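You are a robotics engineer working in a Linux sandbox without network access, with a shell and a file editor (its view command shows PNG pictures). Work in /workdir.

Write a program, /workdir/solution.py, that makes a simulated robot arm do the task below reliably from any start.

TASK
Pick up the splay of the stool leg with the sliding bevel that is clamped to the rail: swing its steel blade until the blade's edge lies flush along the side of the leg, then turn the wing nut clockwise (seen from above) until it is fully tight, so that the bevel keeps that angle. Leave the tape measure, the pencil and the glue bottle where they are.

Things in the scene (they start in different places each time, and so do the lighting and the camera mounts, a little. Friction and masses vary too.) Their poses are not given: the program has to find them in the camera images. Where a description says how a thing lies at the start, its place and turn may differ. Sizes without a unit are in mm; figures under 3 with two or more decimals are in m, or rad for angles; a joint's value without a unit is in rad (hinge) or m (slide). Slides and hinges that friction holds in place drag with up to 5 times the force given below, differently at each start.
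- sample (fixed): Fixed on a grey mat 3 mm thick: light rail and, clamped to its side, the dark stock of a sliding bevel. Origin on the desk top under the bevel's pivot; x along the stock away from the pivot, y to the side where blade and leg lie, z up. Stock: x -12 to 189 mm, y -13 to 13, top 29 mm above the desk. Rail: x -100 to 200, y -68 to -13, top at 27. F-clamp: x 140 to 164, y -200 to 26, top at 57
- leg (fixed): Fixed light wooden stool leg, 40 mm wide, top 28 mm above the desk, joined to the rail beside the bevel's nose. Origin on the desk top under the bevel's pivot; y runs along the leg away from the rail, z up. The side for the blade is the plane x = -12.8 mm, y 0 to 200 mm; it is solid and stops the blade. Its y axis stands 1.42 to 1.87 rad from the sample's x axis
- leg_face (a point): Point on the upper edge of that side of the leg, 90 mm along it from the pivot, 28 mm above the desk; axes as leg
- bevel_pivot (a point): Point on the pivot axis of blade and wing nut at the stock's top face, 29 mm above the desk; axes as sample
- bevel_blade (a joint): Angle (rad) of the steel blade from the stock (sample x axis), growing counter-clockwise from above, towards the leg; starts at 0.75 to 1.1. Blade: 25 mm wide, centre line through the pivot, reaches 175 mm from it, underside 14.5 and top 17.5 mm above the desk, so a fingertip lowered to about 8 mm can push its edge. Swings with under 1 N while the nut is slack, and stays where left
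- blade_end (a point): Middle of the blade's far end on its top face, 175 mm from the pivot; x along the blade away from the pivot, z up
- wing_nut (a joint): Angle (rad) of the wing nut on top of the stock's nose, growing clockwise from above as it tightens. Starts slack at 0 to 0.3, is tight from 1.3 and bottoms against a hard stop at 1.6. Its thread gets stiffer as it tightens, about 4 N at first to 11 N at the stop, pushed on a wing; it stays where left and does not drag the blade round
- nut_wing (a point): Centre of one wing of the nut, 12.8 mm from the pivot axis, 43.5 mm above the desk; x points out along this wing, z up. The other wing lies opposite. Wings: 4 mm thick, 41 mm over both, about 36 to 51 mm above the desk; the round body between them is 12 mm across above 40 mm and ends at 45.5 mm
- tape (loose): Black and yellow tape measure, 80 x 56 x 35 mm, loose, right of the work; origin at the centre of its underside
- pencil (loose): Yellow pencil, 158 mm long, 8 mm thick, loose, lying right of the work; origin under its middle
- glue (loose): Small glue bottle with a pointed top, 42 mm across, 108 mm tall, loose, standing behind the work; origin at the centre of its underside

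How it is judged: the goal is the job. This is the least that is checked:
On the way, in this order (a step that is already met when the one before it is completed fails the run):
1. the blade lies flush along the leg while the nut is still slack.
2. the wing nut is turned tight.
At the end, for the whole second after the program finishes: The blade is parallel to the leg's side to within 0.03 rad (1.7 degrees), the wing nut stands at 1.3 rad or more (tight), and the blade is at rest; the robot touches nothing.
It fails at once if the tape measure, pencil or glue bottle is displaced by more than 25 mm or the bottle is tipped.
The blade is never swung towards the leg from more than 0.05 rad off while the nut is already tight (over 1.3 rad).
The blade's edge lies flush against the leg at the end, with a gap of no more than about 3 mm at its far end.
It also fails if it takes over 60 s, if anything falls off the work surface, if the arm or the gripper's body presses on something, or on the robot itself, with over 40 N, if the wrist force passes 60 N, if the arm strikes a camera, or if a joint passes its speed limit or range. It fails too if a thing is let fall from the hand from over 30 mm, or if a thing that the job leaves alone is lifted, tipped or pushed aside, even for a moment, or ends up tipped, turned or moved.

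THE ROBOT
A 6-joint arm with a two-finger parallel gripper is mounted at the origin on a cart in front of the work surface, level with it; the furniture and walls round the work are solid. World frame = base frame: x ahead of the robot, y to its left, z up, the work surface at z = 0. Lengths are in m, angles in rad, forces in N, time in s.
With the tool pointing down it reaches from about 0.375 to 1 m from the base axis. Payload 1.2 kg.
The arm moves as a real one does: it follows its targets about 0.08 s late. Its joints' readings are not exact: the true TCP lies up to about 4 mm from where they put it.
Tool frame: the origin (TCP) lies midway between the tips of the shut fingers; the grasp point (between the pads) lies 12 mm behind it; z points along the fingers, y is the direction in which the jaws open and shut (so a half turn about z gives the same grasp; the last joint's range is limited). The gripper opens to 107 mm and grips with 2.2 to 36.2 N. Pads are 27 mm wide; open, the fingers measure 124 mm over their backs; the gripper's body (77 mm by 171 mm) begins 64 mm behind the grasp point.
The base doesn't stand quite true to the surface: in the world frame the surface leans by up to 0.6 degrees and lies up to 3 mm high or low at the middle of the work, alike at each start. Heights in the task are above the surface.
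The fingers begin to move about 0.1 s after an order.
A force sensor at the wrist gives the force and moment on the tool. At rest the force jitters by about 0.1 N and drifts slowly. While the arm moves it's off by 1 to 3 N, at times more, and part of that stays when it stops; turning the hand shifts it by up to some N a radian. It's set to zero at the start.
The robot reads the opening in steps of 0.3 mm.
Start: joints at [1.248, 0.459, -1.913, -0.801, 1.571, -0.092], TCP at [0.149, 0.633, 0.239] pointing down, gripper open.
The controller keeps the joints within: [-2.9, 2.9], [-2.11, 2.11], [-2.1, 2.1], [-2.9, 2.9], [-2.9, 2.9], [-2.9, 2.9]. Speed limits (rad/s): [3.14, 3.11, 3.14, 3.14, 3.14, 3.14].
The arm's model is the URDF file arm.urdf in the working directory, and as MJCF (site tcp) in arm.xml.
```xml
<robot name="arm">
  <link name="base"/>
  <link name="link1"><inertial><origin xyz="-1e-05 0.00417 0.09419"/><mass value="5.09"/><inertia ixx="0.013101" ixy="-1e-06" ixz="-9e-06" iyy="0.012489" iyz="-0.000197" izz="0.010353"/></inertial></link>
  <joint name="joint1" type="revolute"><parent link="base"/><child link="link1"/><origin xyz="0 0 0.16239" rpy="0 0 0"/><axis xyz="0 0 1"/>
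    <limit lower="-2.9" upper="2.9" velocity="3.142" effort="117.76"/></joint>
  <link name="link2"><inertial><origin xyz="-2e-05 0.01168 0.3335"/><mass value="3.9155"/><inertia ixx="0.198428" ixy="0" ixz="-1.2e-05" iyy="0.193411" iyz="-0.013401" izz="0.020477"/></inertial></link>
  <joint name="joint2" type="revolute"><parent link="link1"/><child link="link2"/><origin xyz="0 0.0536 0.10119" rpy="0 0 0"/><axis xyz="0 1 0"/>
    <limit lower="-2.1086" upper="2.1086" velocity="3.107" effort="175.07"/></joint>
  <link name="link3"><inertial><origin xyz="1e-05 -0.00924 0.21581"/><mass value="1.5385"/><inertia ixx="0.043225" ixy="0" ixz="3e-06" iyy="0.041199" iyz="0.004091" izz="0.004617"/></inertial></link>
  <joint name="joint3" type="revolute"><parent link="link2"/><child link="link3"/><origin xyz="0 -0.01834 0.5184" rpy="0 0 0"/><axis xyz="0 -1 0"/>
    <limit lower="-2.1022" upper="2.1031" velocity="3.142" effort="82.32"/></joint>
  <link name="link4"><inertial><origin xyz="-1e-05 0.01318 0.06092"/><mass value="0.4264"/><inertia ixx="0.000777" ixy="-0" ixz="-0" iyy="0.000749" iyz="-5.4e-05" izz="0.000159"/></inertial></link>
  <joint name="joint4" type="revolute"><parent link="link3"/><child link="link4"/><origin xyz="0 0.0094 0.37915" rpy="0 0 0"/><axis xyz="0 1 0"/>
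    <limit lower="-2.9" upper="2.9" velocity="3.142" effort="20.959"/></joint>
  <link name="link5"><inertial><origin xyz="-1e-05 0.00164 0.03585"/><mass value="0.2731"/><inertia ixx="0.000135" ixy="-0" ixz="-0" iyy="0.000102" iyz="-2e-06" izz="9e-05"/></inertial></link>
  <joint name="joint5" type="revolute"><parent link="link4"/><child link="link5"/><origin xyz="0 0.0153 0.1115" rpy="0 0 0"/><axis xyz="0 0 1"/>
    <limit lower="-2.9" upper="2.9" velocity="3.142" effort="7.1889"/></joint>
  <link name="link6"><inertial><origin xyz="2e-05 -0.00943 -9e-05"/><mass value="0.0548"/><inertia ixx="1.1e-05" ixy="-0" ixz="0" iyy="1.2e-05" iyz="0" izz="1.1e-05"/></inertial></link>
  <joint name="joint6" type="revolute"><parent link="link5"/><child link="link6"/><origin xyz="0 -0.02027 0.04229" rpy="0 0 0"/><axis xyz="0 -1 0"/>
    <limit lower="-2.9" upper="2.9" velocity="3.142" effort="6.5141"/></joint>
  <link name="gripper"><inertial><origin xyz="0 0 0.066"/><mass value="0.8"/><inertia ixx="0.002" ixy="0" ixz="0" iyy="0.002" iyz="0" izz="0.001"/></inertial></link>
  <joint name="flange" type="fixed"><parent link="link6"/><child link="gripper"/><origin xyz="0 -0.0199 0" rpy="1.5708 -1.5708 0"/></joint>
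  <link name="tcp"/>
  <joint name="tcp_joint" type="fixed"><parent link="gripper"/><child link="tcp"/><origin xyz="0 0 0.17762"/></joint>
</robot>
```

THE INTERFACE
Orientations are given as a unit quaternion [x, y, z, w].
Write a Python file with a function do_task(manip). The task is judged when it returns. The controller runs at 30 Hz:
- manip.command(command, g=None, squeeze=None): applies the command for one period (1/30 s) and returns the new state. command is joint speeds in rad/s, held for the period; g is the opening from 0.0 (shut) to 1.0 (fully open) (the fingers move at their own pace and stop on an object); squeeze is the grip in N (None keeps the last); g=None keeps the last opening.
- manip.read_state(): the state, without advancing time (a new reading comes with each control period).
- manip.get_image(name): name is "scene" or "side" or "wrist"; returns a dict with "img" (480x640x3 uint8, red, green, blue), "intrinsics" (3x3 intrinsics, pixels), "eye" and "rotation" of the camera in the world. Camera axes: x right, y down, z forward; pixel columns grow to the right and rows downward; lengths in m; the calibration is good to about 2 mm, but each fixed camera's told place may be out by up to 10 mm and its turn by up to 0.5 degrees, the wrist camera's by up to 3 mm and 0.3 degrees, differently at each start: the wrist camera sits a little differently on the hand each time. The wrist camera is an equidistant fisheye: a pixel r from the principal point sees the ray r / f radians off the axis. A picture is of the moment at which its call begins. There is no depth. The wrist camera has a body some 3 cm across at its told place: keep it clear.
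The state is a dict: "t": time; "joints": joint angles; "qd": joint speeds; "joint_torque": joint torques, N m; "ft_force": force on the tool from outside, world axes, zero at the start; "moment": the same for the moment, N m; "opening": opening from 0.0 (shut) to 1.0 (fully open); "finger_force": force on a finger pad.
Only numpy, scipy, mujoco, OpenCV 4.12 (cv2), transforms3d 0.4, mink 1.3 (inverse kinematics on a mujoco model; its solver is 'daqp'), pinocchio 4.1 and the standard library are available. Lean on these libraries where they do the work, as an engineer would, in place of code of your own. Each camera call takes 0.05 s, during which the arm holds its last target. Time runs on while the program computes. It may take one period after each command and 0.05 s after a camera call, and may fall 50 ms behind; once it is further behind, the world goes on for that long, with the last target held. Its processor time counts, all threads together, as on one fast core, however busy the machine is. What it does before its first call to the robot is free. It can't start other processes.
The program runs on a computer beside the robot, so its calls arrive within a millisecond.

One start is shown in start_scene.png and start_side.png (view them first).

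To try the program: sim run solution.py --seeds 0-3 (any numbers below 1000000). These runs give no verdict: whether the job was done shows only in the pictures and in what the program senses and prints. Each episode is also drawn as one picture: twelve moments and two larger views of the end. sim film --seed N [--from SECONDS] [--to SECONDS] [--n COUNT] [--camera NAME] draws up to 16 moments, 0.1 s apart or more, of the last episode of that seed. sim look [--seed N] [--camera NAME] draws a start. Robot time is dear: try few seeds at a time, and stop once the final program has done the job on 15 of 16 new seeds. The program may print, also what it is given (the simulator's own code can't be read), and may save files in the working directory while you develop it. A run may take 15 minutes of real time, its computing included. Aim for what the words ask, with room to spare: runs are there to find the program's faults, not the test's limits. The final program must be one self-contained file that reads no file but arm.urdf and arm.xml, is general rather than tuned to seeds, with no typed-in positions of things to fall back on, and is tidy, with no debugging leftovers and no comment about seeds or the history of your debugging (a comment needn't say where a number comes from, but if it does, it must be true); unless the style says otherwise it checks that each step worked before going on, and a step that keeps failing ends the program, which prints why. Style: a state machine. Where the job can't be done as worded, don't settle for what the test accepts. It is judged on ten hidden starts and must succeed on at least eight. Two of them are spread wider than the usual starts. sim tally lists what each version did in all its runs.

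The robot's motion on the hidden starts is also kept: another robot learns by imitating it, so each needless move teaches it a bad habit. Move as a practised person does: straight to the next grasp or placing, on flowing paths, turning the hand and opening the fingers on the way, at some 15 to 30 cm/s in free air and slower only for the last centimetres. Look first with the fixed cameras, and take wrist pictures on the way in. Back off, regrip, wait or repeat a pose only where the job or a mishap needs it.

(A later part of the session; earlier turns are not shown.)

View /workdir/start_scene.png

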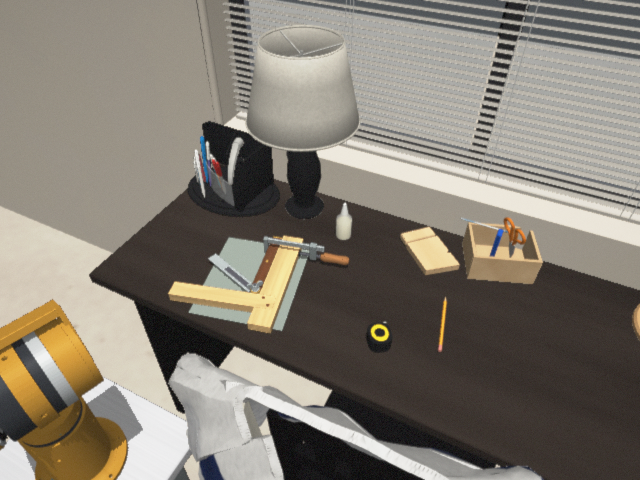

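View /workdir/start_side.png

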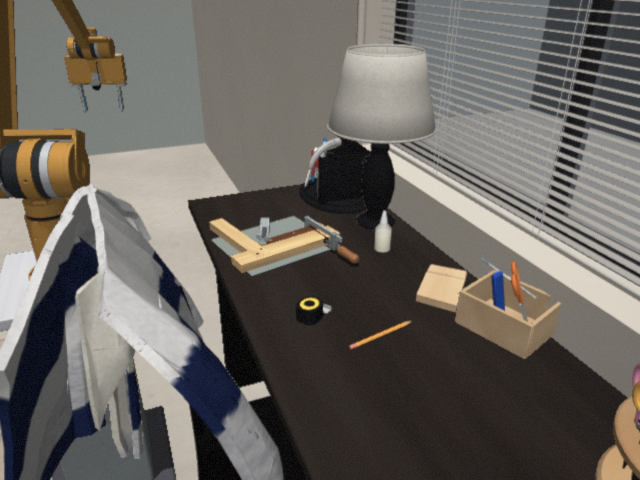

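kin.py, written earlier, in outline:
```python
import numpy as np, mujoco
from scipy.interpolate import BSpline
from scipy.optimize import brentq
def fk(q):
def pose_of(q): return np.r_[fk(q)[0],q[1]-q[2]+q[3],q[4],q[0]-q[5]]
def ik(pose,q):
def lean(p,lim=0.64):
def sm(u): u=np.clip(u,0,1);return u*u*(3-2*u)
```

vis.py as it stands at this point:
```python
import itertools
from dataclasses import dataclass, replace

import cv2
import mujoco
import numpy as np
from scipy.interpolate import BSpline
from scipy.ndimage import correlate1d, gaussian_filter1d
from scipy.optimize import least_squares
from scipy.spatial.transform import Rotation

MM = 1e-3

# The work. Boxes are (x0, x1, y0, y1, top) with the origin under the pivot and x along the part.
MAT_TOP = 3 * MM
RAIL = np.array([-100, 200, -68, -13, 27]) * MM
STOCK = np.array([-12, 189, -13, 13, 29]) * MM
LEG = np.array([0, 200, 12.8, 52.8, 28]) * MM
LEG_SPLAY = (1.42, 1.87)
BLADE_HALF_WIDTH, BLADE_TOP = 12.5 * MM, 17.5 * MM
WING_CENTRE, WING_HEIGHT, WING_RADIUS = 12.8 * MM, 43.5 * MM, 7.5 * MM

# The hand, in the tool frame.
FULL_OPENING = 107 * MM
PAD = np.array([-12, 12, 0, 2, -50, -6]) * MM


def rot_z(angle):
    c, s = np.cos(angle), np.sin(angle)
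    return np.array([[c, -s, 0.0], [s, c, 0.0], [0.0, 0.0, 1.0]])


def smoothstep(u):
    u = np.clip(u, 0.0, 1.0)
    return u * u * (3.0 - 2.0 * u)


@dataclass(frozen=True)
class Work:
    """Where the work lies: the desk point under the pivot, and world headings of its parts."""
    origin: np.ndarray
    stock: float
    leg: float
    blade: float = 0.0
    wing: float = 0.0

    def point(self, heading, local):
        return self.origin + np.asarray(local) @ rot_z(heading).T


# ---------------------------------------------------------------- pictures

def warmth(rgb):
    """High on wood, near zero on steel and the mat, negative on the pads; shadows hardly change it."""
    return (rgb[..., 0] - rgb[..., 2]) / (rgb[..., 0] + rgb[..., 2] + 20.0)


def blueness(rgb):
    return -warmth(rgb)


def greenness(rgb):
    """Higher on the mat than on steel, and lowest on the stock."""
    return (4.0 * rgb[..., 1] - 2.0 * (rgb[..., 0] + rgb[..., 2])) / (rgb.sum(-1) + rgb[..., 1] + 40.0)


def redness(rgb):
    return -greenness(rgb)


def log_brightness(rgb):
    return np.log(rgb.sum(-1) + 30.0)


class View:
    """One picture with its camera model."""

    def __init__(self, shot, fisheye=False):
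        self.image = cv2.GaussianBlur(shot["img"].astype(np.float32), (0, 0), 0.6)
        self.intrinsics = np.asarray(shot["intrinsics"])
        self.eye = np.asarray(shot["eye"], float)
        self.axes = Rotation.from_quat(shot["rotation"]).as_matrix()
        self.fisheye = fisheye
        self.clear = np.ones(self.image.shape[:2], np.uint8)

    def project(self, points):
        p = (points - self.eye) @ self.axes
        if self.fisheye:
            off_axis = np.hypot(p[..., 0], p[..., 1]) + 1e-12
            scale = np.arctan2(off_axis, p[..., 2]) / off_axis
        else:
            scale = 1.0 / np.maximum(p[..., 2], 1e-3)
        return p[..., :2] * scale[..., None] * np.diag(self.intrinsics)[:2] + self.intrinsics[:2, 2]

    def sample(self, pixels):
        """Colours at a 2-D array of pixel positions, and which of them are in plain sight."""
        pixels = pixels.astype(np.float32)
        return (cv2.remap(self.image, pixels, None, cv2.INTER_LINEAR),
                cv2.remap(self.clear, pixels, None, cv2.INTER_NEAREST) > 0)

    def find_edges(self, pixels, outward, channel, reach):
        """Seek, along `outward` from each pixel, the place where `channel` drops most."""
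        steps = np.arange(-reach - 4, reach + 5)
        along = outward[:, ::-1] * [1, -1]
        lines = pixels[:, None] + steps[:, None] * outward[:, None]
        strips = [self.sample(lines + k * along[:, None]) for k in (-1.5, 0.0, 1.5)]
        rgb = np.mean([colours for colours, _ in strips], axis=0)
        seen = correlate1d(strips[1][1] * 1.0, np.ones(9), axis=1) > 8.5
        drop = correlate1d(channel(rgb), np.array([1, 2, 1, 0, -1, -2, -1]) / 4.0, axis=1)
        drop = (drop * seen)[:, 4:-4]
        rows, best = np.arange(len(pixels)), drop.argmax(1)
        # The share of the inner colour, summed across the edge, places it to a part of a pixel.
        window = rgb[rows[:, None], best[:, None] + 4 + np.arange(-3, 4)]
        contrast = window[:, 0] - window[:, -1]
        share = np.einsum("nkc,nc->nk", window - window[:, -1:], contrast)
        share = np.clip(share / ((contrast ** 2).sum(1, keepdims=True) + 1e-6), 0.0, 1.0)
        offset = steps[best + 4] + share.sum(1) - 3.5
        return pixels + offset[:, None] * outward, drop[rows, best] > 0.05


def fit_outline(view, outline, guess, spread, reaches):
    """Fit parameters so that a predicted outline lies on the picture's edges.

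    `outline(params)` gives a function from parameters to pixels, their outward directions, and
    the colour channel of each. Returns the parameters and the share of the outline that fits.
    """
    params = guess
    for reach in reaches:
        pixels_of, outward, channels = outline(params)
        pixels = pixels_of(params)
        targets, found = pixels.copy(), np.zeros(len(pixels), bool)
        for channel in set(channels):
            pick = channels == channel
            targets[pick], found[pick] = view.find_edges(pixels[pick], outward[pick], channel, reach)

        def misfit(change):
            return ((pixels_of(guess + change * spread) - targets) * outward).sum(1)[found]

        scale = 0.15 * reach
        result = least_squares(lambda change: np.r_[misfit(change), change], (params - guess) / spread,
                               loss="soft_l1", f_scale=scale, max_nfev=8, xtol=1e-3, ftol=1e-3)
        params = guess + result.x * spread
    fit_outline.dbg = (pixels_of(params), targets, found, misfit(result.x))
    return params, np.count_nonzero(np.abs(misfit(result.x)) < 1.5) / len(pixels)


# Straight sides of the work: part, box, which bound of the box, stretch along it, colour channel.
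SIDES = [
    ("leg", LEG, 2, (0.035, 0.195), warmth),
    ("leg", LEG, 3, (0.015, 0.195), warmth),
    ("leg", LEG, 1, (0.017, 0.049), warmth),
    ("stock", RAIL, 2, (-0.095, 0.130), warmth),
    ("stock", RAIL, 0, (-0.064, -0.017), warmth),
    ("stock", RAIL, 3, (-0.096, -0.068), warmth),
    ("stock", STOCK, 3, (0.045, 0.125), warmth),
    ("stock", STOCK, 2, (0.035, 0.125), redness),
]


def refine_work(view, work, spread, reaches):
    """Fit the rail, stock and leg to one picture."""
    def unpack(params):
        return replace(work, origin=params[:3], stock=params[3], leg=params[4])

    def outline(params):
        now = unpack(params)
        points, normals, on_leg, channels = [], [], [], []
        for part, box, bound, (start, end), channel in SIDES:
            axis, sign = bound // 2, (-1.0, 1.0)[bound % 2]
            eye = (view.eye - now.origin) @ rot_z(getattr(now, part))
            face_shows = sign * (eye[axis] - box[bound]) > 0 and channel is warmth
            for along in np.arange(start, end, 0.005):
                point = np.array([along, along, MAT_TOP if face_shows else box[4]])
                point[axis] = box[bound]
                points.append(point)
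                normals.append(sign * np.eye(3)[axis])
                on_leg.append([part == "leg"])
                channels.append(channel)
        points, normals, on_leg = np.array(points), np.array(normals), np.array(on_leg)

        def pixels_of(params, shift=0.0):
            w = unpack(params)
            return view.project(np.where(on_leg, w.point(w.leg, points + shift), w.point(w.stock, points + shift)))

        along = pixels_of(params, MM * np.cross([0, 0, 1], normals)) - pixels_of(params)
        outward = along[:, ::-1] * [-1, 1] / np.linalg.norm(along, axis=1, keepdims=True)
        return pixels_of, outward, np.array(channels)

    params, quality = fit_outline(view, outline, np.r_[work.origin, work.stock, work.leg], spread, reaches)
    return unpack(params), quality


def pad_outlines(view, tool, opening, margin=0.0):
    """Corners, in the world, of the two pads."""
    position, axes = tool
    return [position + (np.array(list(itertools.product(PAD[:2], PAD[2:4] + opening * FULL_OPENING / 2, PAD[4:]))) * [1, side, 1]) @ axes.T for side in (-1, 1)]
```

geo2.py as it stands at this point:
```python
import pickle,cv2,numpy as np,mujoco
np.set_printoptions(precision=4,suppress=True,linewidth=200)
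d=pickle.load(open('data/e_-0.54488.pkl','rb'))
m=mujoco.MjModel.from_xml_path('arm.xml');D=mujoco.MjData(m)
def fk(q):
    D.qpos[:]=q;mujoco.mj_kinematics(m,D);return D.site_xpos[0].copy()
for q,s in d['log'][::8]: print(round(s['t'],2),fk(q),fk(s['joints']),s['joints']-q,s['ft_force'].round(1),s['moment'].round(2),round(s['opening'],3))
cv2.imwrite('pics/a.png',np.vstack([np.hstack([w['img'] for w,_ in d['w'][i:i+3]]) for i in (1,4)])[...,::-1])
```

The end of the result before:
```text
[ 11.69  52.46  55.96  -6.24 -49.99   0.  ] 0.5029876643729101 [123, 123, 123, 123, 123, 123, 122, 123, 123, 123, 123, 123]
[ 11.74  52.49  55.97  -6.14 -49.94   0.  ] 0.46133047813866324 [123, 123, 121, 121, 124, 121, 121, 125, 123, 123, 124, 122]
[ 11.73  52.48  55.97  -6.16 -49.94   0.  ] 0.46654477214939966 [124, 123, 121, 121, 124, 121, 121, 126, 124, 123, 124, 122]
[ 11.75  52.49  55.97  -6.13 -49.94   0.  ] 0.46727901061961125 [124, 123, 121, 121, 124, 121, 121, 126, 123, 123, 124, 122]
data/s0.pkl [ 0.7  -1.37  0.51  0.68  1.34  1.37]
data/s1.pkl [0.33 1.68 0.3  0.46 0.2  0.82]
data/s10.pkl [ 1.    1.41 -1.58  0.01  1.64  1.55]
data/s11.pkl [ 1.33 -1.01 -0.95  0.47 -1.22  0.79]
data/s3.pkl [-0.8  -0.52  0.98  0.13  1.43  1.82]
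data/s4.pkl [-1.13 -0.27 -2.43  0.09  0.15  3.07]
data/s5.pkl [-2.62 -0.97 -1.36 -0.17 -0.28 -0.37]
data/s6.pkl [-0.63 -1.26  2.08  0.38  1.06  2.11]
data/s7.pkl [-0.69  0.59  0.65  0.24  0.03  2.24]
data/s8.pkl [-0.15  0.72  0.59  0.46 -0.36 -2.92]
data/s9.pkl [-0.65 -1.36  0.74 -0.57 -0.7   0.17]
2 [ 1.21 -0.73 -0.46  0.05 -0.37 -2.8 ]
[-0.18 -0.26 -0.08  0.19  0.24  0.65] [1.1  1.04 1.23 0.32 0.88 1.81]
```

```bash
cd /workdir; python - <<'E'
s=open('vis.py').read()
s=s.replace("PAD = np.array([-12, 12, 0, 2, -50, -6]) * MM","PAD = np.array([-11.7, 11.7, -1.0, 2.5, -50.0, -6.1]) * MM       # the blue part, from the jaw's face\nFINGER = np.array([-16, 16, -3, 20, -75, 0]) * MM                # with a margin\nBODY_ROW = 385                                                   # the hand's body fills the picture below")
s=s[:s.index("def pad_outlines")]
s+='''def jaw_corners(box, opening):
    """Corners, in the tool frame, of a box on each of the two jaws."""
    corners = np.array(list(itertools.product(box[:2], box[2:4] + opening * FULL_OPENING / 2, box[4:])))
    return corners * [1, -1, 1], corners


class WristCamera:
    """The wrist camera, with its place on the hand corrected from where it sees the pads."""

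    SPREAD = np.array([1.5 * MM] * 3 + [0.0025] * 3)

    def __init__(self):
        self.correction = np.zeros(6)

    @staticmethod
    def remount(view, eye, axes, correction):
        view.eye = eye + axes @ correction[:3]
        view.axes = axes @ Rotation.from_rotvec(correction[3:]).as_matrix()

    def calibrate(self, shot, tool, opening):
        view = View(shot, fisheye=True)
        eye, axes = view.eye, view.axes
        points, outward = [], []
        for corners in jaw_corners(PAD, opening):
            corners = tool[0] + corners @ tool[1].T
            pixels = view.project(corners)
            hull = cv2.convexHull(pixels.astype(np.float32), returnPoints=False)[:, 0]
            for a, b in zip(hull, np.roll(hull, -1)):
                side = pixels[b] - pixels[a]
                length = np.linalg.norm(side)
                for u in np.arange(5, length - 4, 3) / length:
                    points.append(corners[a] + u * (corners[b] - corners[a]))
                    outward.append([side[1] / length, -side[0] / length])
        points, outward = np.array(points), np.array(outward)

        def pixels_of(correction):
            self.remount(view, eye, axes, correction)
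            return view.project(points)

        outline = (pixels_of, outward, np.full(len(points), blueness))
        correction, quality = fit_outline(view, lambda _: outline, np.zeros(6), self.SPREAD, (10, 4))
        self.correction = correction
        return quality

    def view(self, shot, tool, opening):
        view = View(shot, fisheye=True)
        self.remount(view, view.eye, view.axes, self.correction)
        view.clear[BODY_ROW:] = 0
        for corners in jaw_corners(FINGER, opening):
            pixels = view.project(tool[0] + corners @ tool[1].T)
            cv2.fillConvexPoly(view.clear, cv2.convexHull(pixels.astype(np.int32)), 0)
        return view


def find_work(view):
    """Match the T of rail and leg in a fixed camera's picture, laid flat on the desk."""
    cell, half = 0.005, 50
    xs, ys = np.arange(0.1, 1.05, cell), np.arange(-0.7, 0.5, cell)
    grid = np.stack([*np.meshgrid(xs, ys), np.full((len(ys), len(xs)), 0.02)], axis=-1)
    rgb, _ = view.sample(view.project(grid))
    red, green, blue = np.moveaxis(rgb, -1, 0)
    wood = ((warmth(rgb) > 0.12) & (green > 0.66 * red) & (blue > 0.3 * red) & (red > 80)).astype(np.float32)
    u, v = np.meshgrid(*[np.arange(-half, half + 1) * cell] * 2)

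    def match(box, heading):
        x, y = u * np.cos(heading) + v * np.sin(heading), v * np.cos(heading) - u * np.sin(heading)
        outside = np.max([box[0] - x, x - box[1], box[2] - y, y - box[3]], axis=0)
        template = (outside < 0) - 0.7 * ((outside > 0.008) & (outside < 0.025))
        return cv2.matchTemplate(wood, template.astype(np.float32), cv2.TM_CCORR)

    rails = {h: match(RAIL, h) for h in np.arange(-0.9, 0.91, 0.06)}
    legs = {h: match(LEG, h) for h in np.arange(0.48, 2.83, 0.06)}
    peaks = [(cv2.minMaxLoc(rails[stock] + legs[leg]), stock, leg) for stock in rails for leg in legs
             if LEG_SPLAY[0] - 0.06 < leg - stock < LEG_SPLAY[1] + 0.06]
    (_, _, _, (column, row)), stock, leg = max(peaks, key=lambda peak: peak[0][1])
    return Work(np.array([xs[column + half], ys[row + half], 0.0]), stock, leg)


def swept_samples(view, work, headings, local):
    """Colours at points that turn about the pivot: one row for each heading."""
    return view.sample(view.project(np.array([work.point(h, local) for h in headings])))


def find_blade(view, work):
    """Heading of the blade, from its dark slot and its edges against the mat, and how plainly it shows."""
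    headings = np.arange(work.stock + 0.4, work.leg + 0.08, 0.005)
    radii, across = np.arange(45, 135, 3), [-15, -10, -9, -3, 3, 9, 10, 15]
    local = np.array([(r * MM, y * MM, BLADE_TOP) for y in across for r in radii])
    rgb, seen = swept_samples(view, work, headings, local)
    rgb, seen = rgb.reshape(len(headings), len(across), -1, 3), seen.reshape(len(headings), len(across), -1)
    steel = np.abs(warmth(rgb)) < 0.12

    def contrast(channel, high, low, cap):
        valid = seen[:, high] & seen[:, low] & steel[:, high] & steel[:, low]
        return np.clip((channel[:, high] - channel[:, low]) / cap, -1, 1) * valid

    light, green = log_brightness(rgb), greenness(rgb)
    slot = np.minimum(contrast(light, 2, 3, 0.5), contrast(light, 5, 4, 0.5))[:, radii < 100].mean(1)
    edges = (contrast(green, 0, 1, 0.08) + contrast(green, 7, 6, 0.08)).mean(1) / 2
    score = gaussian_filter1d(slot + edges, 3)
    find_blade.dbg = headings, slot, edges
    return headings[score.argmax()], score.max()


def find_wing(view, work):
    """Heading of the nut's wings (modulo a half turn), grey against wood, and how plainly they show."""
    headings = np.arange(0.0, np.pi, 0.02)
    rim = [(WING_CENTRE + r * np.cos(a), WING_HEIGHT + r * np.sin(a))
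           for r in (0.5 * WING_RADIUS, 0.9 * WING_RADIUS) for a in np.linspace(-1.6, 2.0, 9)]
    local = np.array([(side * x, y, z) for side in (-1, 1) for y in (-1.5 * MM, 1.5 * MM) for x, z in rim])
    rgb, seen = swept_samples(view, work, headings, local)
    warm = np.where(seen, np.clip(warmth(rgb) / 0.2, 0.0, 1.0), 0.3).mean(1)
    warm = gaussian_filter1d(warm, 3, mode="wrap")
    find_wing.dbg = headings, warm
    return headings[warm.argmin()], np.median(warm) - warm.min()
'''
open('vis.py','w').write(s)
E
cat > t2.py <<'E'
import pickle,glob,time,sys
from vis import *
from kin import fk
np.set_printoptions(precision=2,suppress=True,linewidth=200)
def draw(v,w):
    im=cv2.resize(np.clip(v.image*1.2*(.6+.4*v.clear[...,None]),0,255).astype('u1'),None,fx=1,fy=1).copy()
    p,t,f,_=fit_outline.dbg
    for a,b,c in zip(p,t,f):
        cv2.circle(im,tuple(a.round().astype(int)),1,(0,255,0) if c and np.linalg.norm(a-b)<1.5 else (255,0,0),-1)
    for h,L in((w.blade,[(.03,.0125,.0175),(.175,.0125,.0175),(.175,-.0125,.0175),(.03,-.0125,.0175)]),(w.wing,[(-.02,0,.0435),(.02,0,.0435)])):
        L=np.array(L);P=np.vstack([np.linspace(a,b,8) for a,b in zip(L,L[1:])])
        cv2.polylines(im,[v.project(w.point(h,P)).round().astype('i4')],False,(255,0,255))
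    return im
def show(n,w,q,bq,wq,t): print(n,w.origin*1e3,'st %.3f leg %.3f bl %.3f wing %.3f | q %.2f %.2f %.2f  %.0fms'%(w.stock,w.leg-w.stock,w.blade-w.stock,(w.wing-w.stock)%np.pi-np.pi,q,bq,wq,t*1e3))
def full(v,w,sp,re,n):
    t=time.process_time();w,q=refine_work(v,w,sp,re);b,bq=find_blade(v,w);g,wq=find_wing(v,w);w=replace(w,blade=b,wing=g);show(n,w,q,bq,wq,time.process_time()-t);return w
if __name__=='__main__':
  cv2.setNumThreads(1)
  rows=[]
  for f in sorted(glob.glob('data/f_*')):
    d=pickle.load(open(f,'rb'));v=View(d['scene']);w=find_work(v)
    w=full(v,w,np.array([.01,.01,.001,.05,.05]),(6,3),'scene');r=[]
    cam=WristCamera();sh,s=d['w'][0];print(cam.calibrate(sh,fk(s['joints']),s['opening']),cam.correction*1e3)
    for i,(sh,s) in enumerate(d['w'][1:]):
        v=cam.view(sh,fk(s['joints']),s['opening'])
        w=full(v,w,np.array([.01,.01,.005,.03,.03]),(30,10,4) if i==0 else (8,3),i);r.append(draw(v,w))
    rows.append(r)
  cv2.imwrite('pics/a.png',np.vstack([np.hstack([r[i] for i in(0,2,4)]) for r in rows])[...,::-1])
  for f in sorted(glob.glob('data/s*')):
    d=pickle.load(open(f,'rb'))
    v=View(d['scene']);w=find_work(v);w=full(v,w,np.array([.01,.01,.001,.05,.05]),(6,3),f)
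    v=View(d['side']);w=full(v,w,np.array([.01,.01,.001,.05,.05]),(10,3),'   side    ')
E
OMP_NUM_THREADS=1 python t2.py
```

View /workdir/pics/a.png

```text
scene [515.85 -97.31  -0.12] st -0.211 leg 1.508 bl 1.070 wing -2.331 | q 1.00 1.39 0.16  33ms
0.975609756097561 [-0.28  1.79 -2.22  0.1  -0.05  3.13]
0 [526.65 -97.65   1.14] st -0.202 leg 1.501 bl 1.070 wing -0.859 | q 0.82 1.50 0.66  39ms
1 [527.13 -97.92   0.38] st -0.203 leg 1.506 bl 1.075 wing -0.878 | q 0.82 1.84 0.83  32ms
2 [525.78 -97.06   0.14] st -0.202 leg 1.501 bl 1.055 wing -0.900 | q 0.69 1.81 0.55  35ms
3 [527.3  -97.61   0.29] st -0.201 leg 1.503 bl 1.070 wing -0.881 | q 0.94 1.29 0.78  31ms
4 [527.19 -97.95  -0.73] st -0.201 leg 1.502 bl 1.060 wing -0.880 | q 0.75 1.27 0.36  30ms
5 [526.01 -97.96  -0.75] st -0.198 leg 1.495 bl 1.050 wing -0.904 | q 0.66 1.86 0.63  31ms
scene [479.31 -24.59  -1.5 ] st 0.223 leg 1.605 bl 0.945 wing -0.725 | q 1.00 1.18 0.16  27ms
0.975609756097561 [ 1.63 -0.44 -0.04  0.47  0.35  0.6 ]
0 [481.65 -25.18  -1.16] st 0.234 leg 1.610 bl 0.955 wing -0.896 | q 0.66 1.51 0.64  40ms
1 [480.42 -24.59  -0.81] st 0.234 leg 1.605 bl 0.950 wing -0.836 | q 0.74 1.51 0.64  30ms
2 [479.73 -23.39   0.02] st 0.234 leg 1.609 bl 0.950 wing -0.796 | q 0.75 1.53 0.55  30ms
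3 [480.55 -23.01  -0.13] st 0.233 leg 1.607 bl 0.950 wing -0.795 | q 0.71 0.96 0.60  27ms
4 [480.05 -23.7   -1.13] st 0.234 leg 1.605 bl 0.950 wing -0.796 | q 0.74 0.69 0.34  18ms
5 [479.19 -23.69  -1.17] st 0.239 leg 1.599 bl 0.935 wing -0.761 | q 0.60 1.41 0.45  19ms
scene [473.81 -13.53   2.33] st -0.251 leg 1.752 bl 0.975 wing -2.291 | q 0.99 1.29 0.16  19ms
0.991869918699187 [-1.4  -0.85  0.04  0.47  1.26  0.96]
0 [479.11  -7.53   0.97] st -0.235 leg 1.753 bl 0.955 wing -0.986 | q 0.82 1.35 0.76  27ms
1 [478.68  -7.38   0.19] st -0.237 leg 1.754 bl 0.950 wing -1.025 | q 0.87 1.59 0.78  23ms
2 [477.76  -6.61   0.24] st -0.234 leg 1.748 bl 0.935 wing -1.008 | q 0.53 1.66 0.54  23ms
3 [479.2   -6.89  -0.43] st -0.232 leg 1.749 bl 0.940 wing -1.049 | q 0.98 1.54 0.71  21ms
4 [478.97  -7.35  -0.79] st -0.232 leg 1.748 bl 0.945 wing -1.030 | q 0.74 0.86 0.41  19ms
5 [478.02  -8.01  -0.92] st -0.229 leg 1.746 bl 0.940 wing -1.053 | q 0.58 1.62 0.69  22ms
data/s0.pkl [473.81 -13.53   2.33] st -0.251 leg 1.752 bl 0.975 wing -2.291 | q 0.99 1.29 0.16  20ms
   side     [470.89 -23.78   1.77] st -0.269 leg 1.772 bl 1.000 wing -1.652 | q 0.82 0.57 0.04  21ms
data/s1.pkl [479.31 -24.59  -1.5 ] st 0.223 leg 1.605 bl 0.945 wing -0.725 | q 1.00 1.18 0.16  29ms
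   side     [481.44 -35.83  -4.95] st 0.206 leg 1.632 bl 0.965 wing -2.147 | q 0.96 0.81 0.02  29ms
data/s10.pkl [ 490.59 -180.89   -0.02] st -0.181 leg 1.801 bl 0.905 wing -2.421 | q 1.00 1.16 0.15  30ms
   side     [ 482.49 -171.38   -0.23] st -0.185 leg 1.809 bl 0.905 wing -1.536 | q 0.94 0.62 0.05  29ms
data/s11.pkl [ 483.08 -165.48   -6.78] st -0.243 leg 1.497 bl 1.105 wing -2.378 | q 1.00 1.27 0.16  28ms
   side     [ 495.65 -142.42   -6.83] st -0.242 leg 1.494 bl 1.080 wing -1.679 | q 0.99 0.82 0.31  27ms
data/s3.pkl [ 488.92 -135.2    -6.65] st 0.042 leg 1.504 bl 1.025 wing -2.404 | q 0.99 1.41 0.17  19ms
   side     [ 497.9  -125.32  -18.79] st 0.023 leg 1.510 bl 1.030 wing -2.125 | q 0.91 1.05 0.03  17ms
data/s4.pkl [515.85 -97.31  -0.12] st -0.211 leg 1.508 bl 1.070 wing -2.331 | q 1.00 1.39 0.16  18ms
   side     [ 518.78 -108.69   -0.56] st -0.227 leg 1.528 bl 1.090 wing -1.735 | q 1.00 0.94 0.17  19ms
data/s5.pkl [ 472.87 -147.73   -2.15] st -0.106 leg 1.452 bl 0.785 wing -2.375 | q 1.00 1.57 0.16  18ms
   side     [ 468.76 -136.9    -2.2 ] st -0.111 leg 1.450 bl 0.770 wing -1.550 | q 0.95 0.74 0.24  17ms
data/s6.pkl [ 512.69 -205.82    0.18] st -0.061 leg 1.567 bl 0.985 wing -0.740 | q 0.98 1.34 0.16  20ms
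   side     [ 515.44 -201.86   -2.46] st -0.065 leg 1.558 bl 0.980 wing -1.776 | q 0.91 1.21 0.04  17ms
data/s7.pkl [500.4  -54.55  -1.01] st -0.149 leg 1.804 bl 1.060 wing -2.413 | q 0.99 1.21 0.19  19ms
   side     [501.22 -49.47  -1.26] st -0.150 leg 1.811 bl 1.060 wing -1.832 | q 0.96 0.68 0.01  18ms
data/s8.pkl [ 524.71 -142.95   -0.78] st 0.133 leg 1.611 bl 0.810 wing -2.354 | q 0.94 1.35 0.14  21ms
   side     [ 516.66 -156.79   -2.66] st 0.122 leg 1.624 bl 0.825 wing -2.564 | q 0.95 0.86 0.05  19ms
data/s9.pkl [488.67 -87.5   -1.73] st 0.142 leg 1.823 bl 0.740 wing -2.404 | q 0.96 1.26 0.18  21ms
   side     [483.5  -93.05  -2.05] st 0.128 leg 1.856 bl 0.795 wing -2.109 | q 0.95 0.73 0.01  18ms
```

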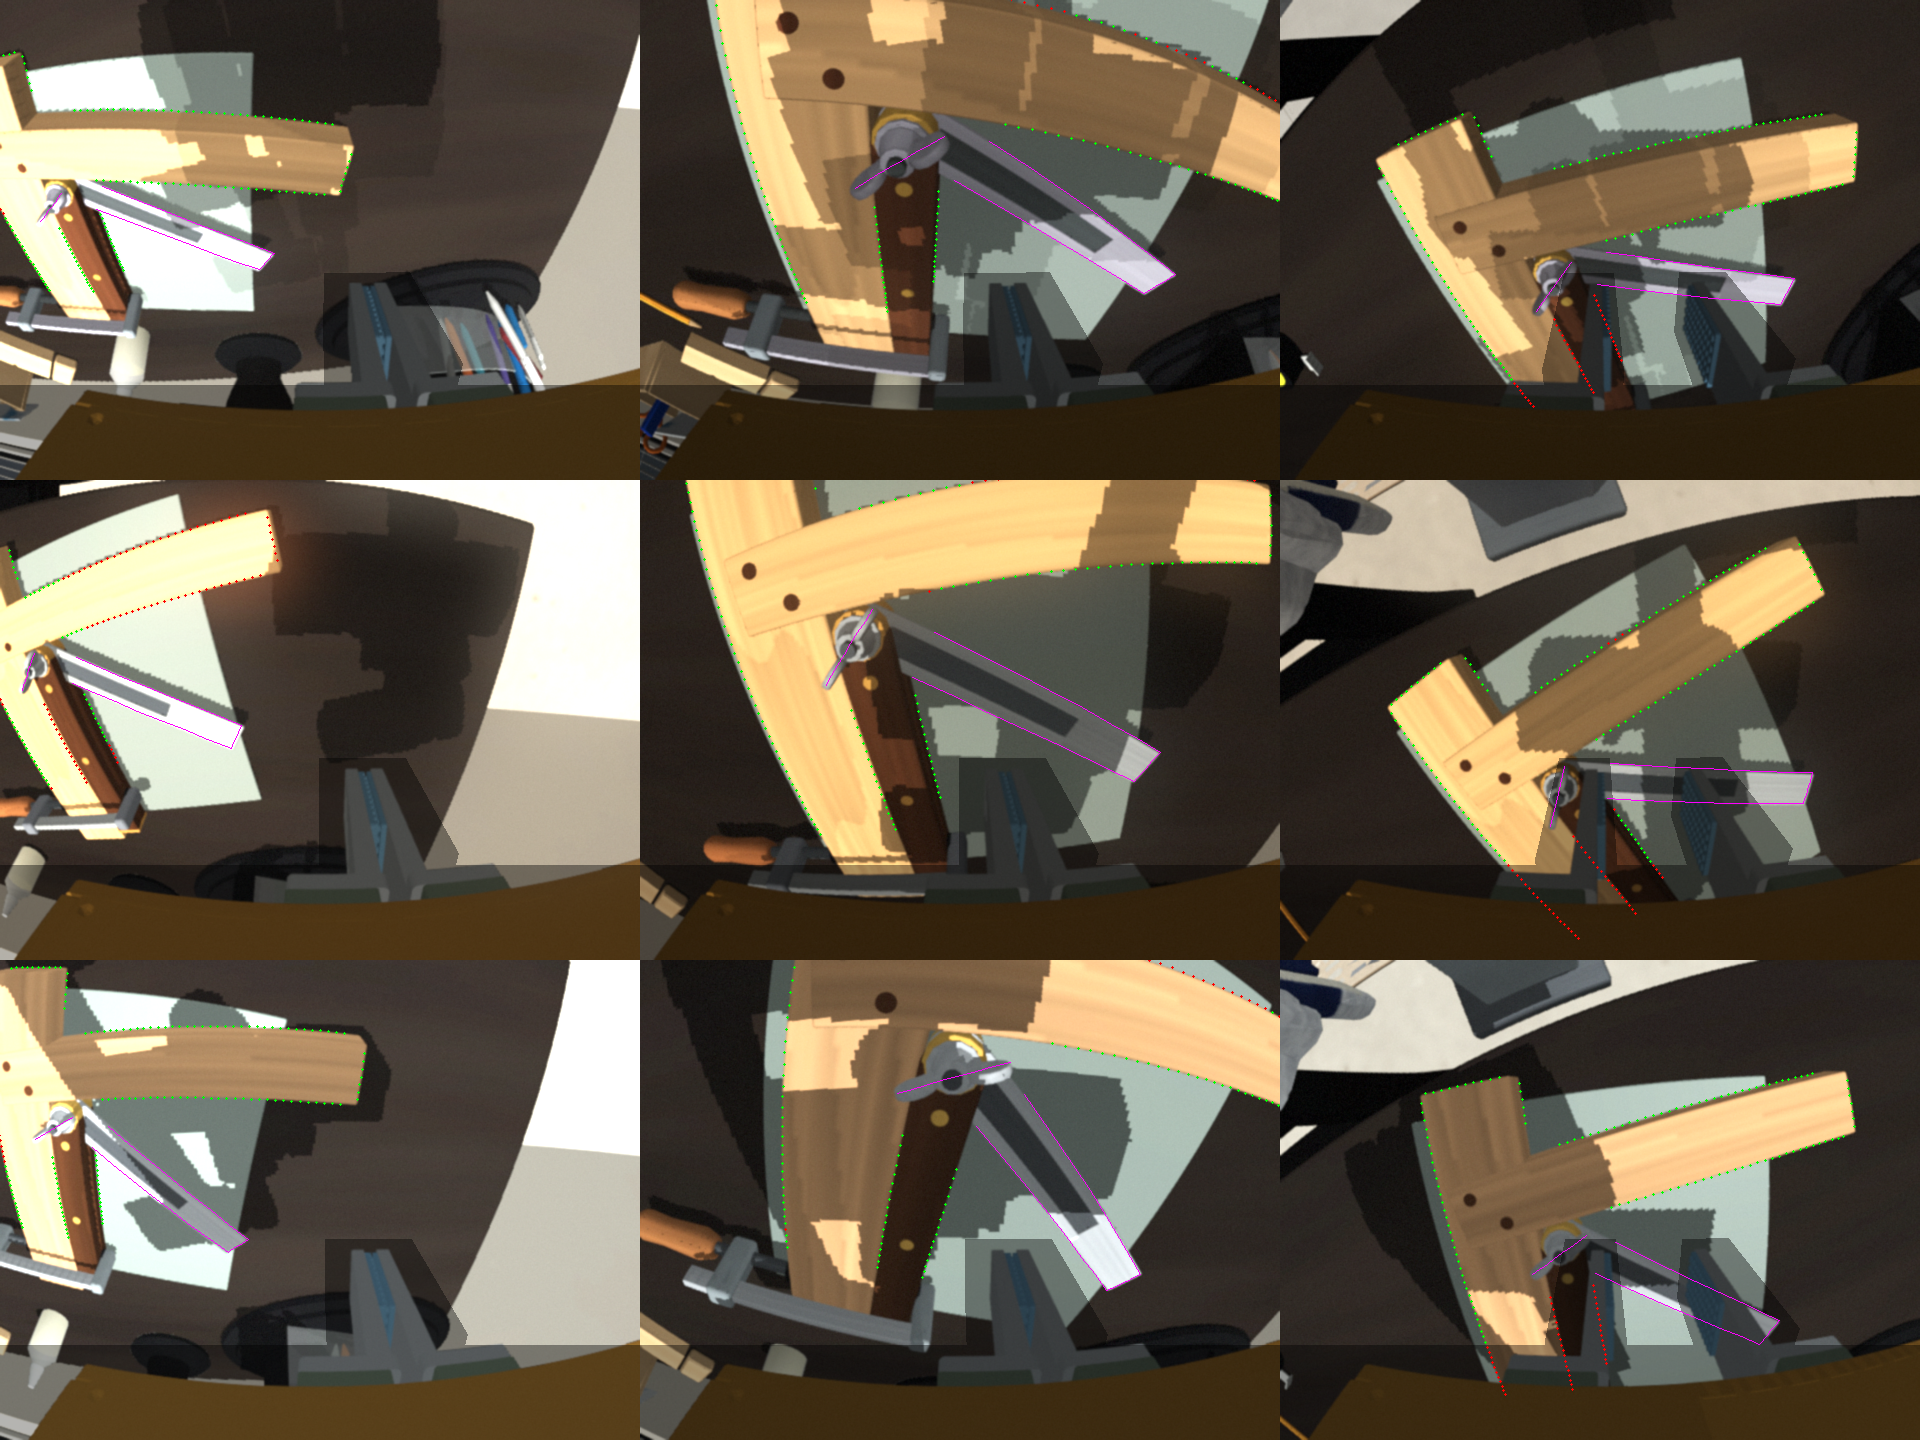

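```bash
cd /workdir; cat > mot.py <<'E'


# ---------------------------------------------------------------- the arm

class Arm:
    """Moves the hand through poses (x, y, z, pitch, roll, spin).

    Pitch is the slope of link 4 in the arm's plane, roll is joint 5 and spin is joint 1 less
    joint 6. These coordinates stay regular while the wrist turns over.
    """

    COUPLING = np.array([[1, 0, 0], [0, 1, 0], [0, 0, 1], [0, -1, 1], [0, 0, 0], [1, 0, 0]], float)

    def __init__(self, manip):
        self.model = mujoco.MjModel.from_xml_path("arm.xml")
        self.data = mujoco.MjData(self.model)
        self.manip = manip
        self.state = manip.read_state()
        self.target = q = np.array(self.state["joints"])
        self.pose = np.r_[self.kinematics(q)[0], q[1] - q[2] + q[3], q[4], q[0] - q[5]]
        self.opening = None

    def kinematics(self, joints):
        self.data.qpos[:] = joints
        mujoco.mj_kinematics(self.model, self.data)
        return self.data.site_xpos[0].copy(), self.data.site_xmat[0].reshape(3, 3).copy()

    @property
    def tool(self):
        return self.kinematics(self.state["joints"])

    @property
    def force(self):
        return np.array(self.state["ft_force"])

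    def joints_for(self, pose):
        shoulder, jacobian = self.target[:3].copy(), np.zeros((3, 6))
        for _ in range(20):
            joints = self.COUPLING @ shoulder + [0, 0, 0, pose[3], pose[4], -pose[5]]
            error = pose[:3] - self.kinematics(joints)[0]
            if np.linalg.norm(error) < 1e-6:
                if np.all(np.abs(joints) < self.model.jnt_range[:, 1] - 0.005):
                    return joints
                break
            mujoco.mj_comPos(self.model, self.data)
            mujoco.mj_jacSite(self.model, self.data, jacobian, None, 0)
            shoulder += np.linalg.solve(jacobian @ self.COUPLING, error)
        raise Abort("the work is out of the arm's reach")

    def move(self, pose):
        """One control period towards `pose`."""
        speeds = (self.joints_for(pose) - self.target) / PERIOD
        speeds /= max(1.0, np.abs(speeds).max() / JOINT_SPEED_CAP)
        self.state = self.manip.command(speeds, g=self.opening, squeeze=SQUEEZE)
        self.target = self.target + speeds * PERIOD
        self.pose = np.array(pose)

    def follow(self, path, speed, end_speed=0.0):
        """Run along path(u), u from 0 to 1, yielding u each period; speed(u) caps the TCP's speed.

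        If the path is revised on the way, the hand eases over to the new one.
        """
        grid = np.linspace(0.0, 1.0, 61)
        steps = np.diff([path(u) for u in grid], axis=0)
        travel, turn = np.linalg.norm(steps[:, :3], axis=1), np.abs(steps[:, 3:]).max(1)
        lengths = np.maximum(np.hypot(travel, 0.05 * turn), 1e-7)
        caps = lengths / np.maximum(travel / [speed(u) for u in grid[1:]], turn / TURN_SPEED + 1e-9)
        caps = np.r_[0.0, np.minimum(caps[:-1], caps[1:]), end_speed]
        distance = np.r_[0.0, np.cumsum(lengths)]
        speeds = np.sqrt((caps ** 2 + 2 * ACCELERATION * np.abs(distance[:, None] - distance)).min(1))
        times = np.r_[0.0, np.cumsum(2 * lengths / (speeds[:-1] + speeds[1:]))]
        timing = CubicHermiteSpline(times, distance, speeds)

        last_u, last, lag = 0.0, self.pose, np.zeros(6)
        for t in np.linspace(0.0, times[-1], int(np.ceil(times[-1] / PERIOD)) + 1)[1:]:
            lag = 0.85 * (lag + last - path(last_u))
            last_u = np.interp(timing(t), distance, grid)
            last = path(last_u)
            self.move(last + lag)
            yield last_u


def curve(points):
    """A smooth curve from the first point to the last, drawn towards those between."""
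    degree = min(3, len(points) - 1)
    knots = np.r_[[0] * degree, np.linspace(0, 1, len(points) - degree + 1), [1] * degree]
    return BSpline(knots, np.array(points), degree)


def lean_at(position, limit=WRIST_LIMIT):
    """How far the hand must lean back towards the base to keep joint 4 short of x = limit."""
    room = np.hypot(*position[:2]) * (limit / position[0] - 1.0)
    link = np.hypot(WRIST_OUT, WRIST_UP)
    return max(0.0, np.arccos(np.clip(room / link, -1.0, 1.0)) - np.arctan2(WRIST_UP, WRIST_OUT))


def hand_pose(position, heading, lean):
    """Pose with the wrist turned over, the fingers down and the tool's x axis along `heading`."""
    return np.r_[position, 1.5 * np.pi - lean, -np.pi / 2, heading - np.pi]


def bearing(position):
    return np.arctan2(position[1], position[0])


# ---------------------------------------------------------------- the job

class Abort(Exception):
    """The job cannot go on."""


class State(Enum):
    LOCATE = auto()
    REACH = auto()
    SWING = auto()
    CROSS = auto()
    GRIP = auto()
    TIGHTEN = auto()
    LEAVE = auto()
    DONE = auto()


class Job:
    def __init__(self, manip):
        self.manip = manip
        self.arm = Arm(manip)
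        self.camera = WristCamera()
        self.work = None
        self.seen_close = False
        self.failures = Counter()

    def run(self):
        steps = {State.LOCATE: self.locate, State.REACH: self.reach, State.SWING: self.swing,
                 State.CROSS: self.cross, State.GRIP: self.grip, State.TIGHTEN: self.tighten,
                 State.LEAVE: self.leave}
        self.state = State.LOCATE
        while self.state is not State.DONE:
            self.state = steps[self.state]()

    def retry(self, state, why):
        self.failures[self.state] += 1
        if self.failures[self.state] >= ATTEMPTS:
            raise Abort(why)
        print(f"{self.state.name}: {why}; trying again")
        return state

    def look(self):
        """Update the work from a wrist picture; returns whether the blade and the wings showed."""
        view = self.camera.view(self.manip.get_image("wrist"), self.arm.tool, self.arm.state["opening"])
        if self.seen_close:
            work, quality = refine_work(view, self.work, np.r_[[0.002] * 3, 0.01, 0.01], (8, 3))
        else:
            work, quality = refine_work(view, self.work, np.r_[0.01, 0.01, 0.005, 0.03, 0.03], (30, 10, 4))
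        if quality < 0.35:
            return False, False
        blade, blade_score = find_blade(view, work)
        wing, wing_score = find_wing(view, work)
        self.seen_close = True
        self.work = replace(work, blade=blade if blade_score > 0.4 else work.blade,
                            wing=wing if wing_score > 0.2 else work.wing)
        return blade_score > 0.4, wing_score > 0.2

    def pushing_pose(self, heading, gap=0.0):
        """Shut fingers `gap` behind the edge of a blade that lies along `heading`."""
        rough = self.work.point(heading, [PUSH_RADIUS, -0.027 - gap, 0.0])
        lean, skew = lean_at(rough), heading - bearing(rough)
        extent = FINGER_HALF_WIDTH * abs(np.sin(skew)) / np.cos(lean) + FINGER_THICKNESS * abs(np.cos(skew))
        height = PUSH_HEIGHT + FINGER_HALF_WIDTH * np.sin(lean)
        position = self.work.point(heading, [PUSH_RADIUS, -BLADE_HALF_WIDTH - extent - gap, height])
        return hand_pose(position, bearing(position) + np.pi, lean)

    def locate(self):
        self.camera.calibrate(self.manip.get_image("wrist"), self.arm.tool, self.arm.state["opening"])
        for name in ("scene", "side"):
            view = View(self.manip.get_image(name))
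            work, quality = refine_work(view, find_work(view), np.r_[0.01, 0.01, 0.0005, 0.05, 0.05], (6, 3))
            blade, score = find_blade(view, work)
            if quality > 0.6 and score > 0.4:
                self.work = replace(work, blade=blade)
                return State.REACH
        return self.retry(State.LOCATE, "the fixed cameras do not show the bevel")

    def reach(self):
        arm, start = self.arm, self.arm.pose

        def path(u):
            goal = self.pushing_pose(self.work.blade, ENTRY_GAP)
            end = goal[:3]
            swung = rot_z(0.3 * (bearing(end) - bearing(start))) @ start[:3]
            position = curve([start[:3], swung, end + [-0.06, 0.2, 0.13], end + [-0.005, 0.015, 0.065],
                              end + [0, 0, 0.03], end])(u)
            return np.r_[position, start[3:] + (goal - start)[3:] * smoothstep(u / 0.45)]

        arm.opening = 0.0
        looks = [0.42, 0.6]
        for u in arm.follow(path, lambda u: 0.28 if u < 0.8 else 0.08):
            if looks and u > looks[0]:
                looks.pop(0)
                self.look()
        return State.SWING

    def swing(self):
        arm, work = self.arm, self.work
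        first, last = work.blade - ENTRY_GAP / PUSH_RADIUS, work.leg + OVERTRAVEL / PUSH_RADIUS
        slow = work.leg - 0.005 / PUSH_RADIUS
        drag = []
        for u in arm.follow(lambda u: self.pushing_pose(first + u * (last - first)),
                            lambda u: 0.12 if first + u * (last - first) < slow else 0.02):
            heading = first + u * (last - first)
            push = -arm.force @ rot_z(heading)[:, 1]
            if heading < slow:
                drag.append(push)
            elif push > np.median(drag[-6:]) + 6:
                break
        return State.CROSS

    def nut_heading(self):
        """Heading of the tool's x axis along the wings."""
        return self.work.wing

    def cross(self):
        arm, start = self.arm, self.arm.pose
        back = rot_z(self.work.leg) @ [0.0, -0.006, 0.0]

        def path(u):
            end = self.work.origin + [0, 0, GRIP_HEIGHT]
            over = end + [0, 0, 0.03]
            up = np.r_[start[:2], over[2]] + back
            position = curve([start[:3], start[:3] + back + [0, 0, 0.012], up, over + 0.1 * (up - over), over - [0, 0, 0.008], end])(u)
            heading = start[5] + np.pi + (self.nut_heading() - start[5] - np.pi) * smoothstep((u - 0.3) / 0.5)
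            lean = lean_at(position, WRIST_LIMIT + 0.06 * smoothstep((u - 0.7) / 0.3))
            return hand_pose(position, heading, lean)

        looked = False
        for u in arm.follow(path, lambda u: 0.2 if u < 0.85 else 0.06):
            if u > 0.35 and not looked:
                looked = True
                self.look()
                arm.opening = NUT_OPENING
        return State.GRIP

    def yield_to(self, zero):
        """Sideways step that eases the force on the hand."""
        force = (self.arm.force - zero)[:2]
        size = np.linalg.norm(force) + 1e-9
        return np.r_[force / size * min(max(size - 4.0, 0.0) * 0.0003, 0.01) * PERIOD, 0, 0, 0, 0]

    def grip(self):
        arm = self.arm
        arm.opening = 0.0
        self.zero = arm.force
        for _ in range(15):
            arm.move(arm.pose + self.yield_to(self.zero))
        return State.TIGHTEN

    def tighten(self):
        arm = self.arm
        zero = arm.state["moment"][2]
        turned = 0.0
        while turned < 2.1 and arm.state["moment"][2] - zero < 0.9:
            arm.move(arm.pose + self.yield_to(self.zero) - [0, 0, 0, 0, 0, 0.025])
            turned += 0.025
        return State.LEAVE

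    def leave(self):
        arm, start = self.arm, self.arm.pose
        arm.opening = NUT_OPENING
        for _ in range(7):
            arm.move(start)

        def path(u):
            position = start[:3] + [0, 0, 0.04 * u]
            return hand_pose(position, start[5] + np.pi, lean_at(position, WRIST_LIMIT + 0.06 * (1 - smoothstep(u / 0.7))))

        for _ in arm.follow(path, lambda u: 0.15):
            pass
        self.look()
        return State.DONE


def do_task(manip):
    job = Job(manip)
    try:
        job.run()
    except Abort as why:
        print(f"Stopped in {job.state.name}: {why}")
E
python - <<'E'
s=open('vis.py').read()
s=s.replace("from dataclasses import dataclass, replace\n","from collections import Counter\nfrom dataclasses import dataclass, replace\nfrom enum import Enum, auto\n").replace("import BSpline","import BSpline, CubicHermiteSpline")
s=s.replace("\n\ndef rot_z","""FINGER_HALF_WIDTH, FINGER_THICKNESS = 13.5 * MM, 8.5 * MM
WRIST_OUT, WRIST_UP = 0.154, 0.1975
WRIST_LIMIT = 0.64
PERIOD = 1 / 30
JOINT_SPEED_CAP = 2.6
TURN_SPEED = 1.9
ACCELERATION = 0.6
SQUEEZE = 36.0
ATTEMPTS = 3
PUSH_RADIUS, PUSH_HEIGHT = 100 * MM, 8.5 * MM
ENTRY_GAP, OVERTRAVEL = 8 * MM, 10 * MM
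GRIP_HEIGHT = 39 * MM
NUT_OPENING = 0.3


def rot_z""",1)
open('sol.py','w').write(s+open('mot.py').read())
E
cat > wrap.txt <<'E'


# ---- development wrapper
import pickle as _p
class _Spy:
    def __init__(s,m): s.m=m;s.log=[];s.shots=[];s.job=None;s.last=m.read_state()
    def read_state(s): return s.m.read_state()
    def command(s,c,g=None,squeeze=None):
        r=s.m.command(c,g=g,squeeze=squeeze);s.last=r
        s.log.append(dict(r,st=s.job.state.name,tgt=s.job.arm.target+np.array(c)/30,g=g));return r
    def get_image(s,n):
        r=s.m.get_image(n);s.shots.append((n,r,s.last,s.job.state.name));return r
def do_task(manip):
    spy=_Spy(manip);job=spy.job=Job(spy);look=job.look;works=[]
    def _look(*a,**k):
        r=look(*a,**k);w=job.work;works.append(dict(w.__dict__))
        print('%.2f'%spy.last['t'],job.state.name,r,(w.origin*1e3).round(1),'st %.3f leg %.3f gap %.3f wing %.3f'%(w.stock,w.leg-w.stock,w.leg-w.blade,(w.wing-w.stock)%np.pi-np.pi));return r
    job.look=_look
    try: job.run()
    except Abort as why: print('Stopped in',job.state.name,why)
    finally:
        key='%.5f'%[x for x in spy.shots if x[0]=='scene'][0][1]['eye'][1];print('key',key)
        _p.dump(dict(log=spy.log,shots=spy.shots,works=works,corr=job.camera.correction),open('data/r_%s.pkl'%key,'wb'))
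E
cat > go.sh <<'E'
#!/bin/bash
cd /workdir; cat ${SRC:-sol.py} wrap.txt > dev.py; sim run dev.py --seeds $1 | tee last.log | grep -v -e 'printed:' -e ' key '
python - <<'P'
import re,os
for blk in re.split(r'(?m)^seed ',open('last.log').read())[1:]:
    k=re.search(r'key (\S+)',blk)
    if k: os.replace('data/r_%s.pkl'%k[1],'data/run%s.pkl'%re.match(r'\d+',blk)[0])
P
E
chmod +x go.sh
cat > fake.py <<'E'
# offline kinematic check of the planned motion over the spread of starts
import sys,numpy as np,importlib,itertools
S=importlib.import_module(sys.argv[1] if len(sys.argv)>1 else 'sol')
np.set_printoptions(precision=3,suppress=True,linewidth=200)
class M:
    def __init__(s): s.q=np.array([1.248,0.459,-1.913,-0.801,1.571,-0.092]);s.L=[];s.g=1
    def read_state(s): return dict(joints=s.q,ft_force=np.zeros(3),moment=np.zeros(3),opening=s.g,t=len(s.L)/30,finger_force=0)
    def command(s,v,g=None,squeeze=None): s.q=s.q+v/30;s.L.append((s.q,v,s.job.state.name));return s.read_state()
def boxd(p,lo,hi): return np.linalg.norm(np.maximum(np.maximum(lo-p,p-hi),0),axis=-1).min()
a=np.linspace(0,2*np.pi,120)
shade=np.vstack([np.c_[.836+r*np.cos(a),-.025+r*np.sin(a),z+0*a] for z,r in zip(np.linspace(.276,.47,12),np.linspace(.143,.105,12))])
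def seg(P,A,B): t=np.clip((P-A)@(B-A)/((B-A)@(B-A)),0,1);return np.linalg.norm(P-A-t[:,None]*(B-A),axis=1).min()
def run(x,y,st,leg,bl,wing):
    m=M();j=m.job=S.Job(m);j.work=w=S.Work(np.array([x,y,0]),st,st+leg,st+bl,(st+wing)%np.pi);j.look=lambda:(True,True)
    for n in('REACH','SWING','CROSS','TIGHTEN','LEAVE'):
        j.state=S.State[n]
        try: getattr(j,n.lower())()
        except S.Abort as e: print('  abort',n,e)
    nut=w.point(w.wing,[(sg*(.0128+.0077*np.cos(t)),0,.0435+.0077*np.sin(t)) for sg in(-1,1) for t in np.linspace(0,3.14,7)])
    blade=w.point(w.blade,[(r,s,.0175) for r in np.arange(.03,.176,.003) for s in(-.0125,0,.0125)])
    wood=np.vstack([w.point(w.stock,[(r,.013,.029) for r in np.arange(0,.19,.003)]),w.point(w.leg,[(r,s,.028) for r in np.arange(0,.2,.003) for s in(.0128,.05)]),w.point(w.stock,[(xx,.026,.057) for xx in(.14,.164)])])
    R={};P=[]
    def put(k,v): R[k]=min(R.get(k,9),v)
    for q,v,n in m.L:
        p,A=j.arm.kinematics(q);X=j.arm.data.xpos;P.append(p);ax=j.arm.data.xmat[4].reshape(3,3)[:,1]
        put('lamp'+n[0],min(seg(shade,X[3],X[4])-.025,seg(shade,X[4]-.03*ax,X[4]+.04*ax)-.034))
        put('body',boxd((np.vstack([nut,wood])-p)@A,np.array([-.0385,-.0855,-.17]),np.array([.0385,.0855,-.076])))
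        if n=='REACH':
            put('blade',boxd((blade-p)@A,np.array([-.0135,-.0095,-.07]),np.array([.0135,.0095,0])))
        if n in('REACH','SWING'):
            put('wood',boxd((wood-p)@A,np.array([-.0135,-.0095,-.07]),np.array([.0135,.0095,0])))
    Q=np.array([l[0] for l in m.L]);V=np.array([l[1] for l in m.L]);sp=np.linalg.norm(np.diff(P,axis=0),axis=1)*30
    print((x,y,st,leg,bl),{k:round(float(v)*1e3) for k,v in R.items()},'q3 %.2f q4 %.2f q6 %.2f v %.2f tcp %.2f T %.1f'%(Q[:,2].min(),Q[:,3].max(),abs(Q[:,5]).max(),abs(V).max(),sp.max(),len(Q)/30))
for x,y,st,bl in itertools.product((.455,.5,.545),(.03,-.03,-.25),(-.35,.35),(.72,)): run(x,y,st,1.87 if st>0 else 1.42,bl,-.8)
E
python fake.py
```

```text
Traceback (most recent call last):
  File "/workdir/fake.py", line 34, in <module>
    for x,y,st,bl in itertools.product((.455,.5,.545),(.03,-.03,-.25),(-.35,.35),(.72,)): run(x,y,st,1.87 if st>0 else 1.42,bl,-.8)
                                                                                          ~~~^^^^^^^^^^^^^^^^^^^^^^^^^^^^^^^^^^^^^^
  File "/workdir/fake.py", line 17, in run
    try: getattr(j,n.lower())()
         ~~~~~~~~~~~~~~~~~~~~^^
  File "/workdir/sol.py", line 585, in tighten
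    arm.move(arm.pose + self.yield_to(self.zero) - [0, 0, 0, 0, 0, 0.025])
                                      ^^^^^^^^^
AttributeError: 'Job' object has no attribute 'zero'
```

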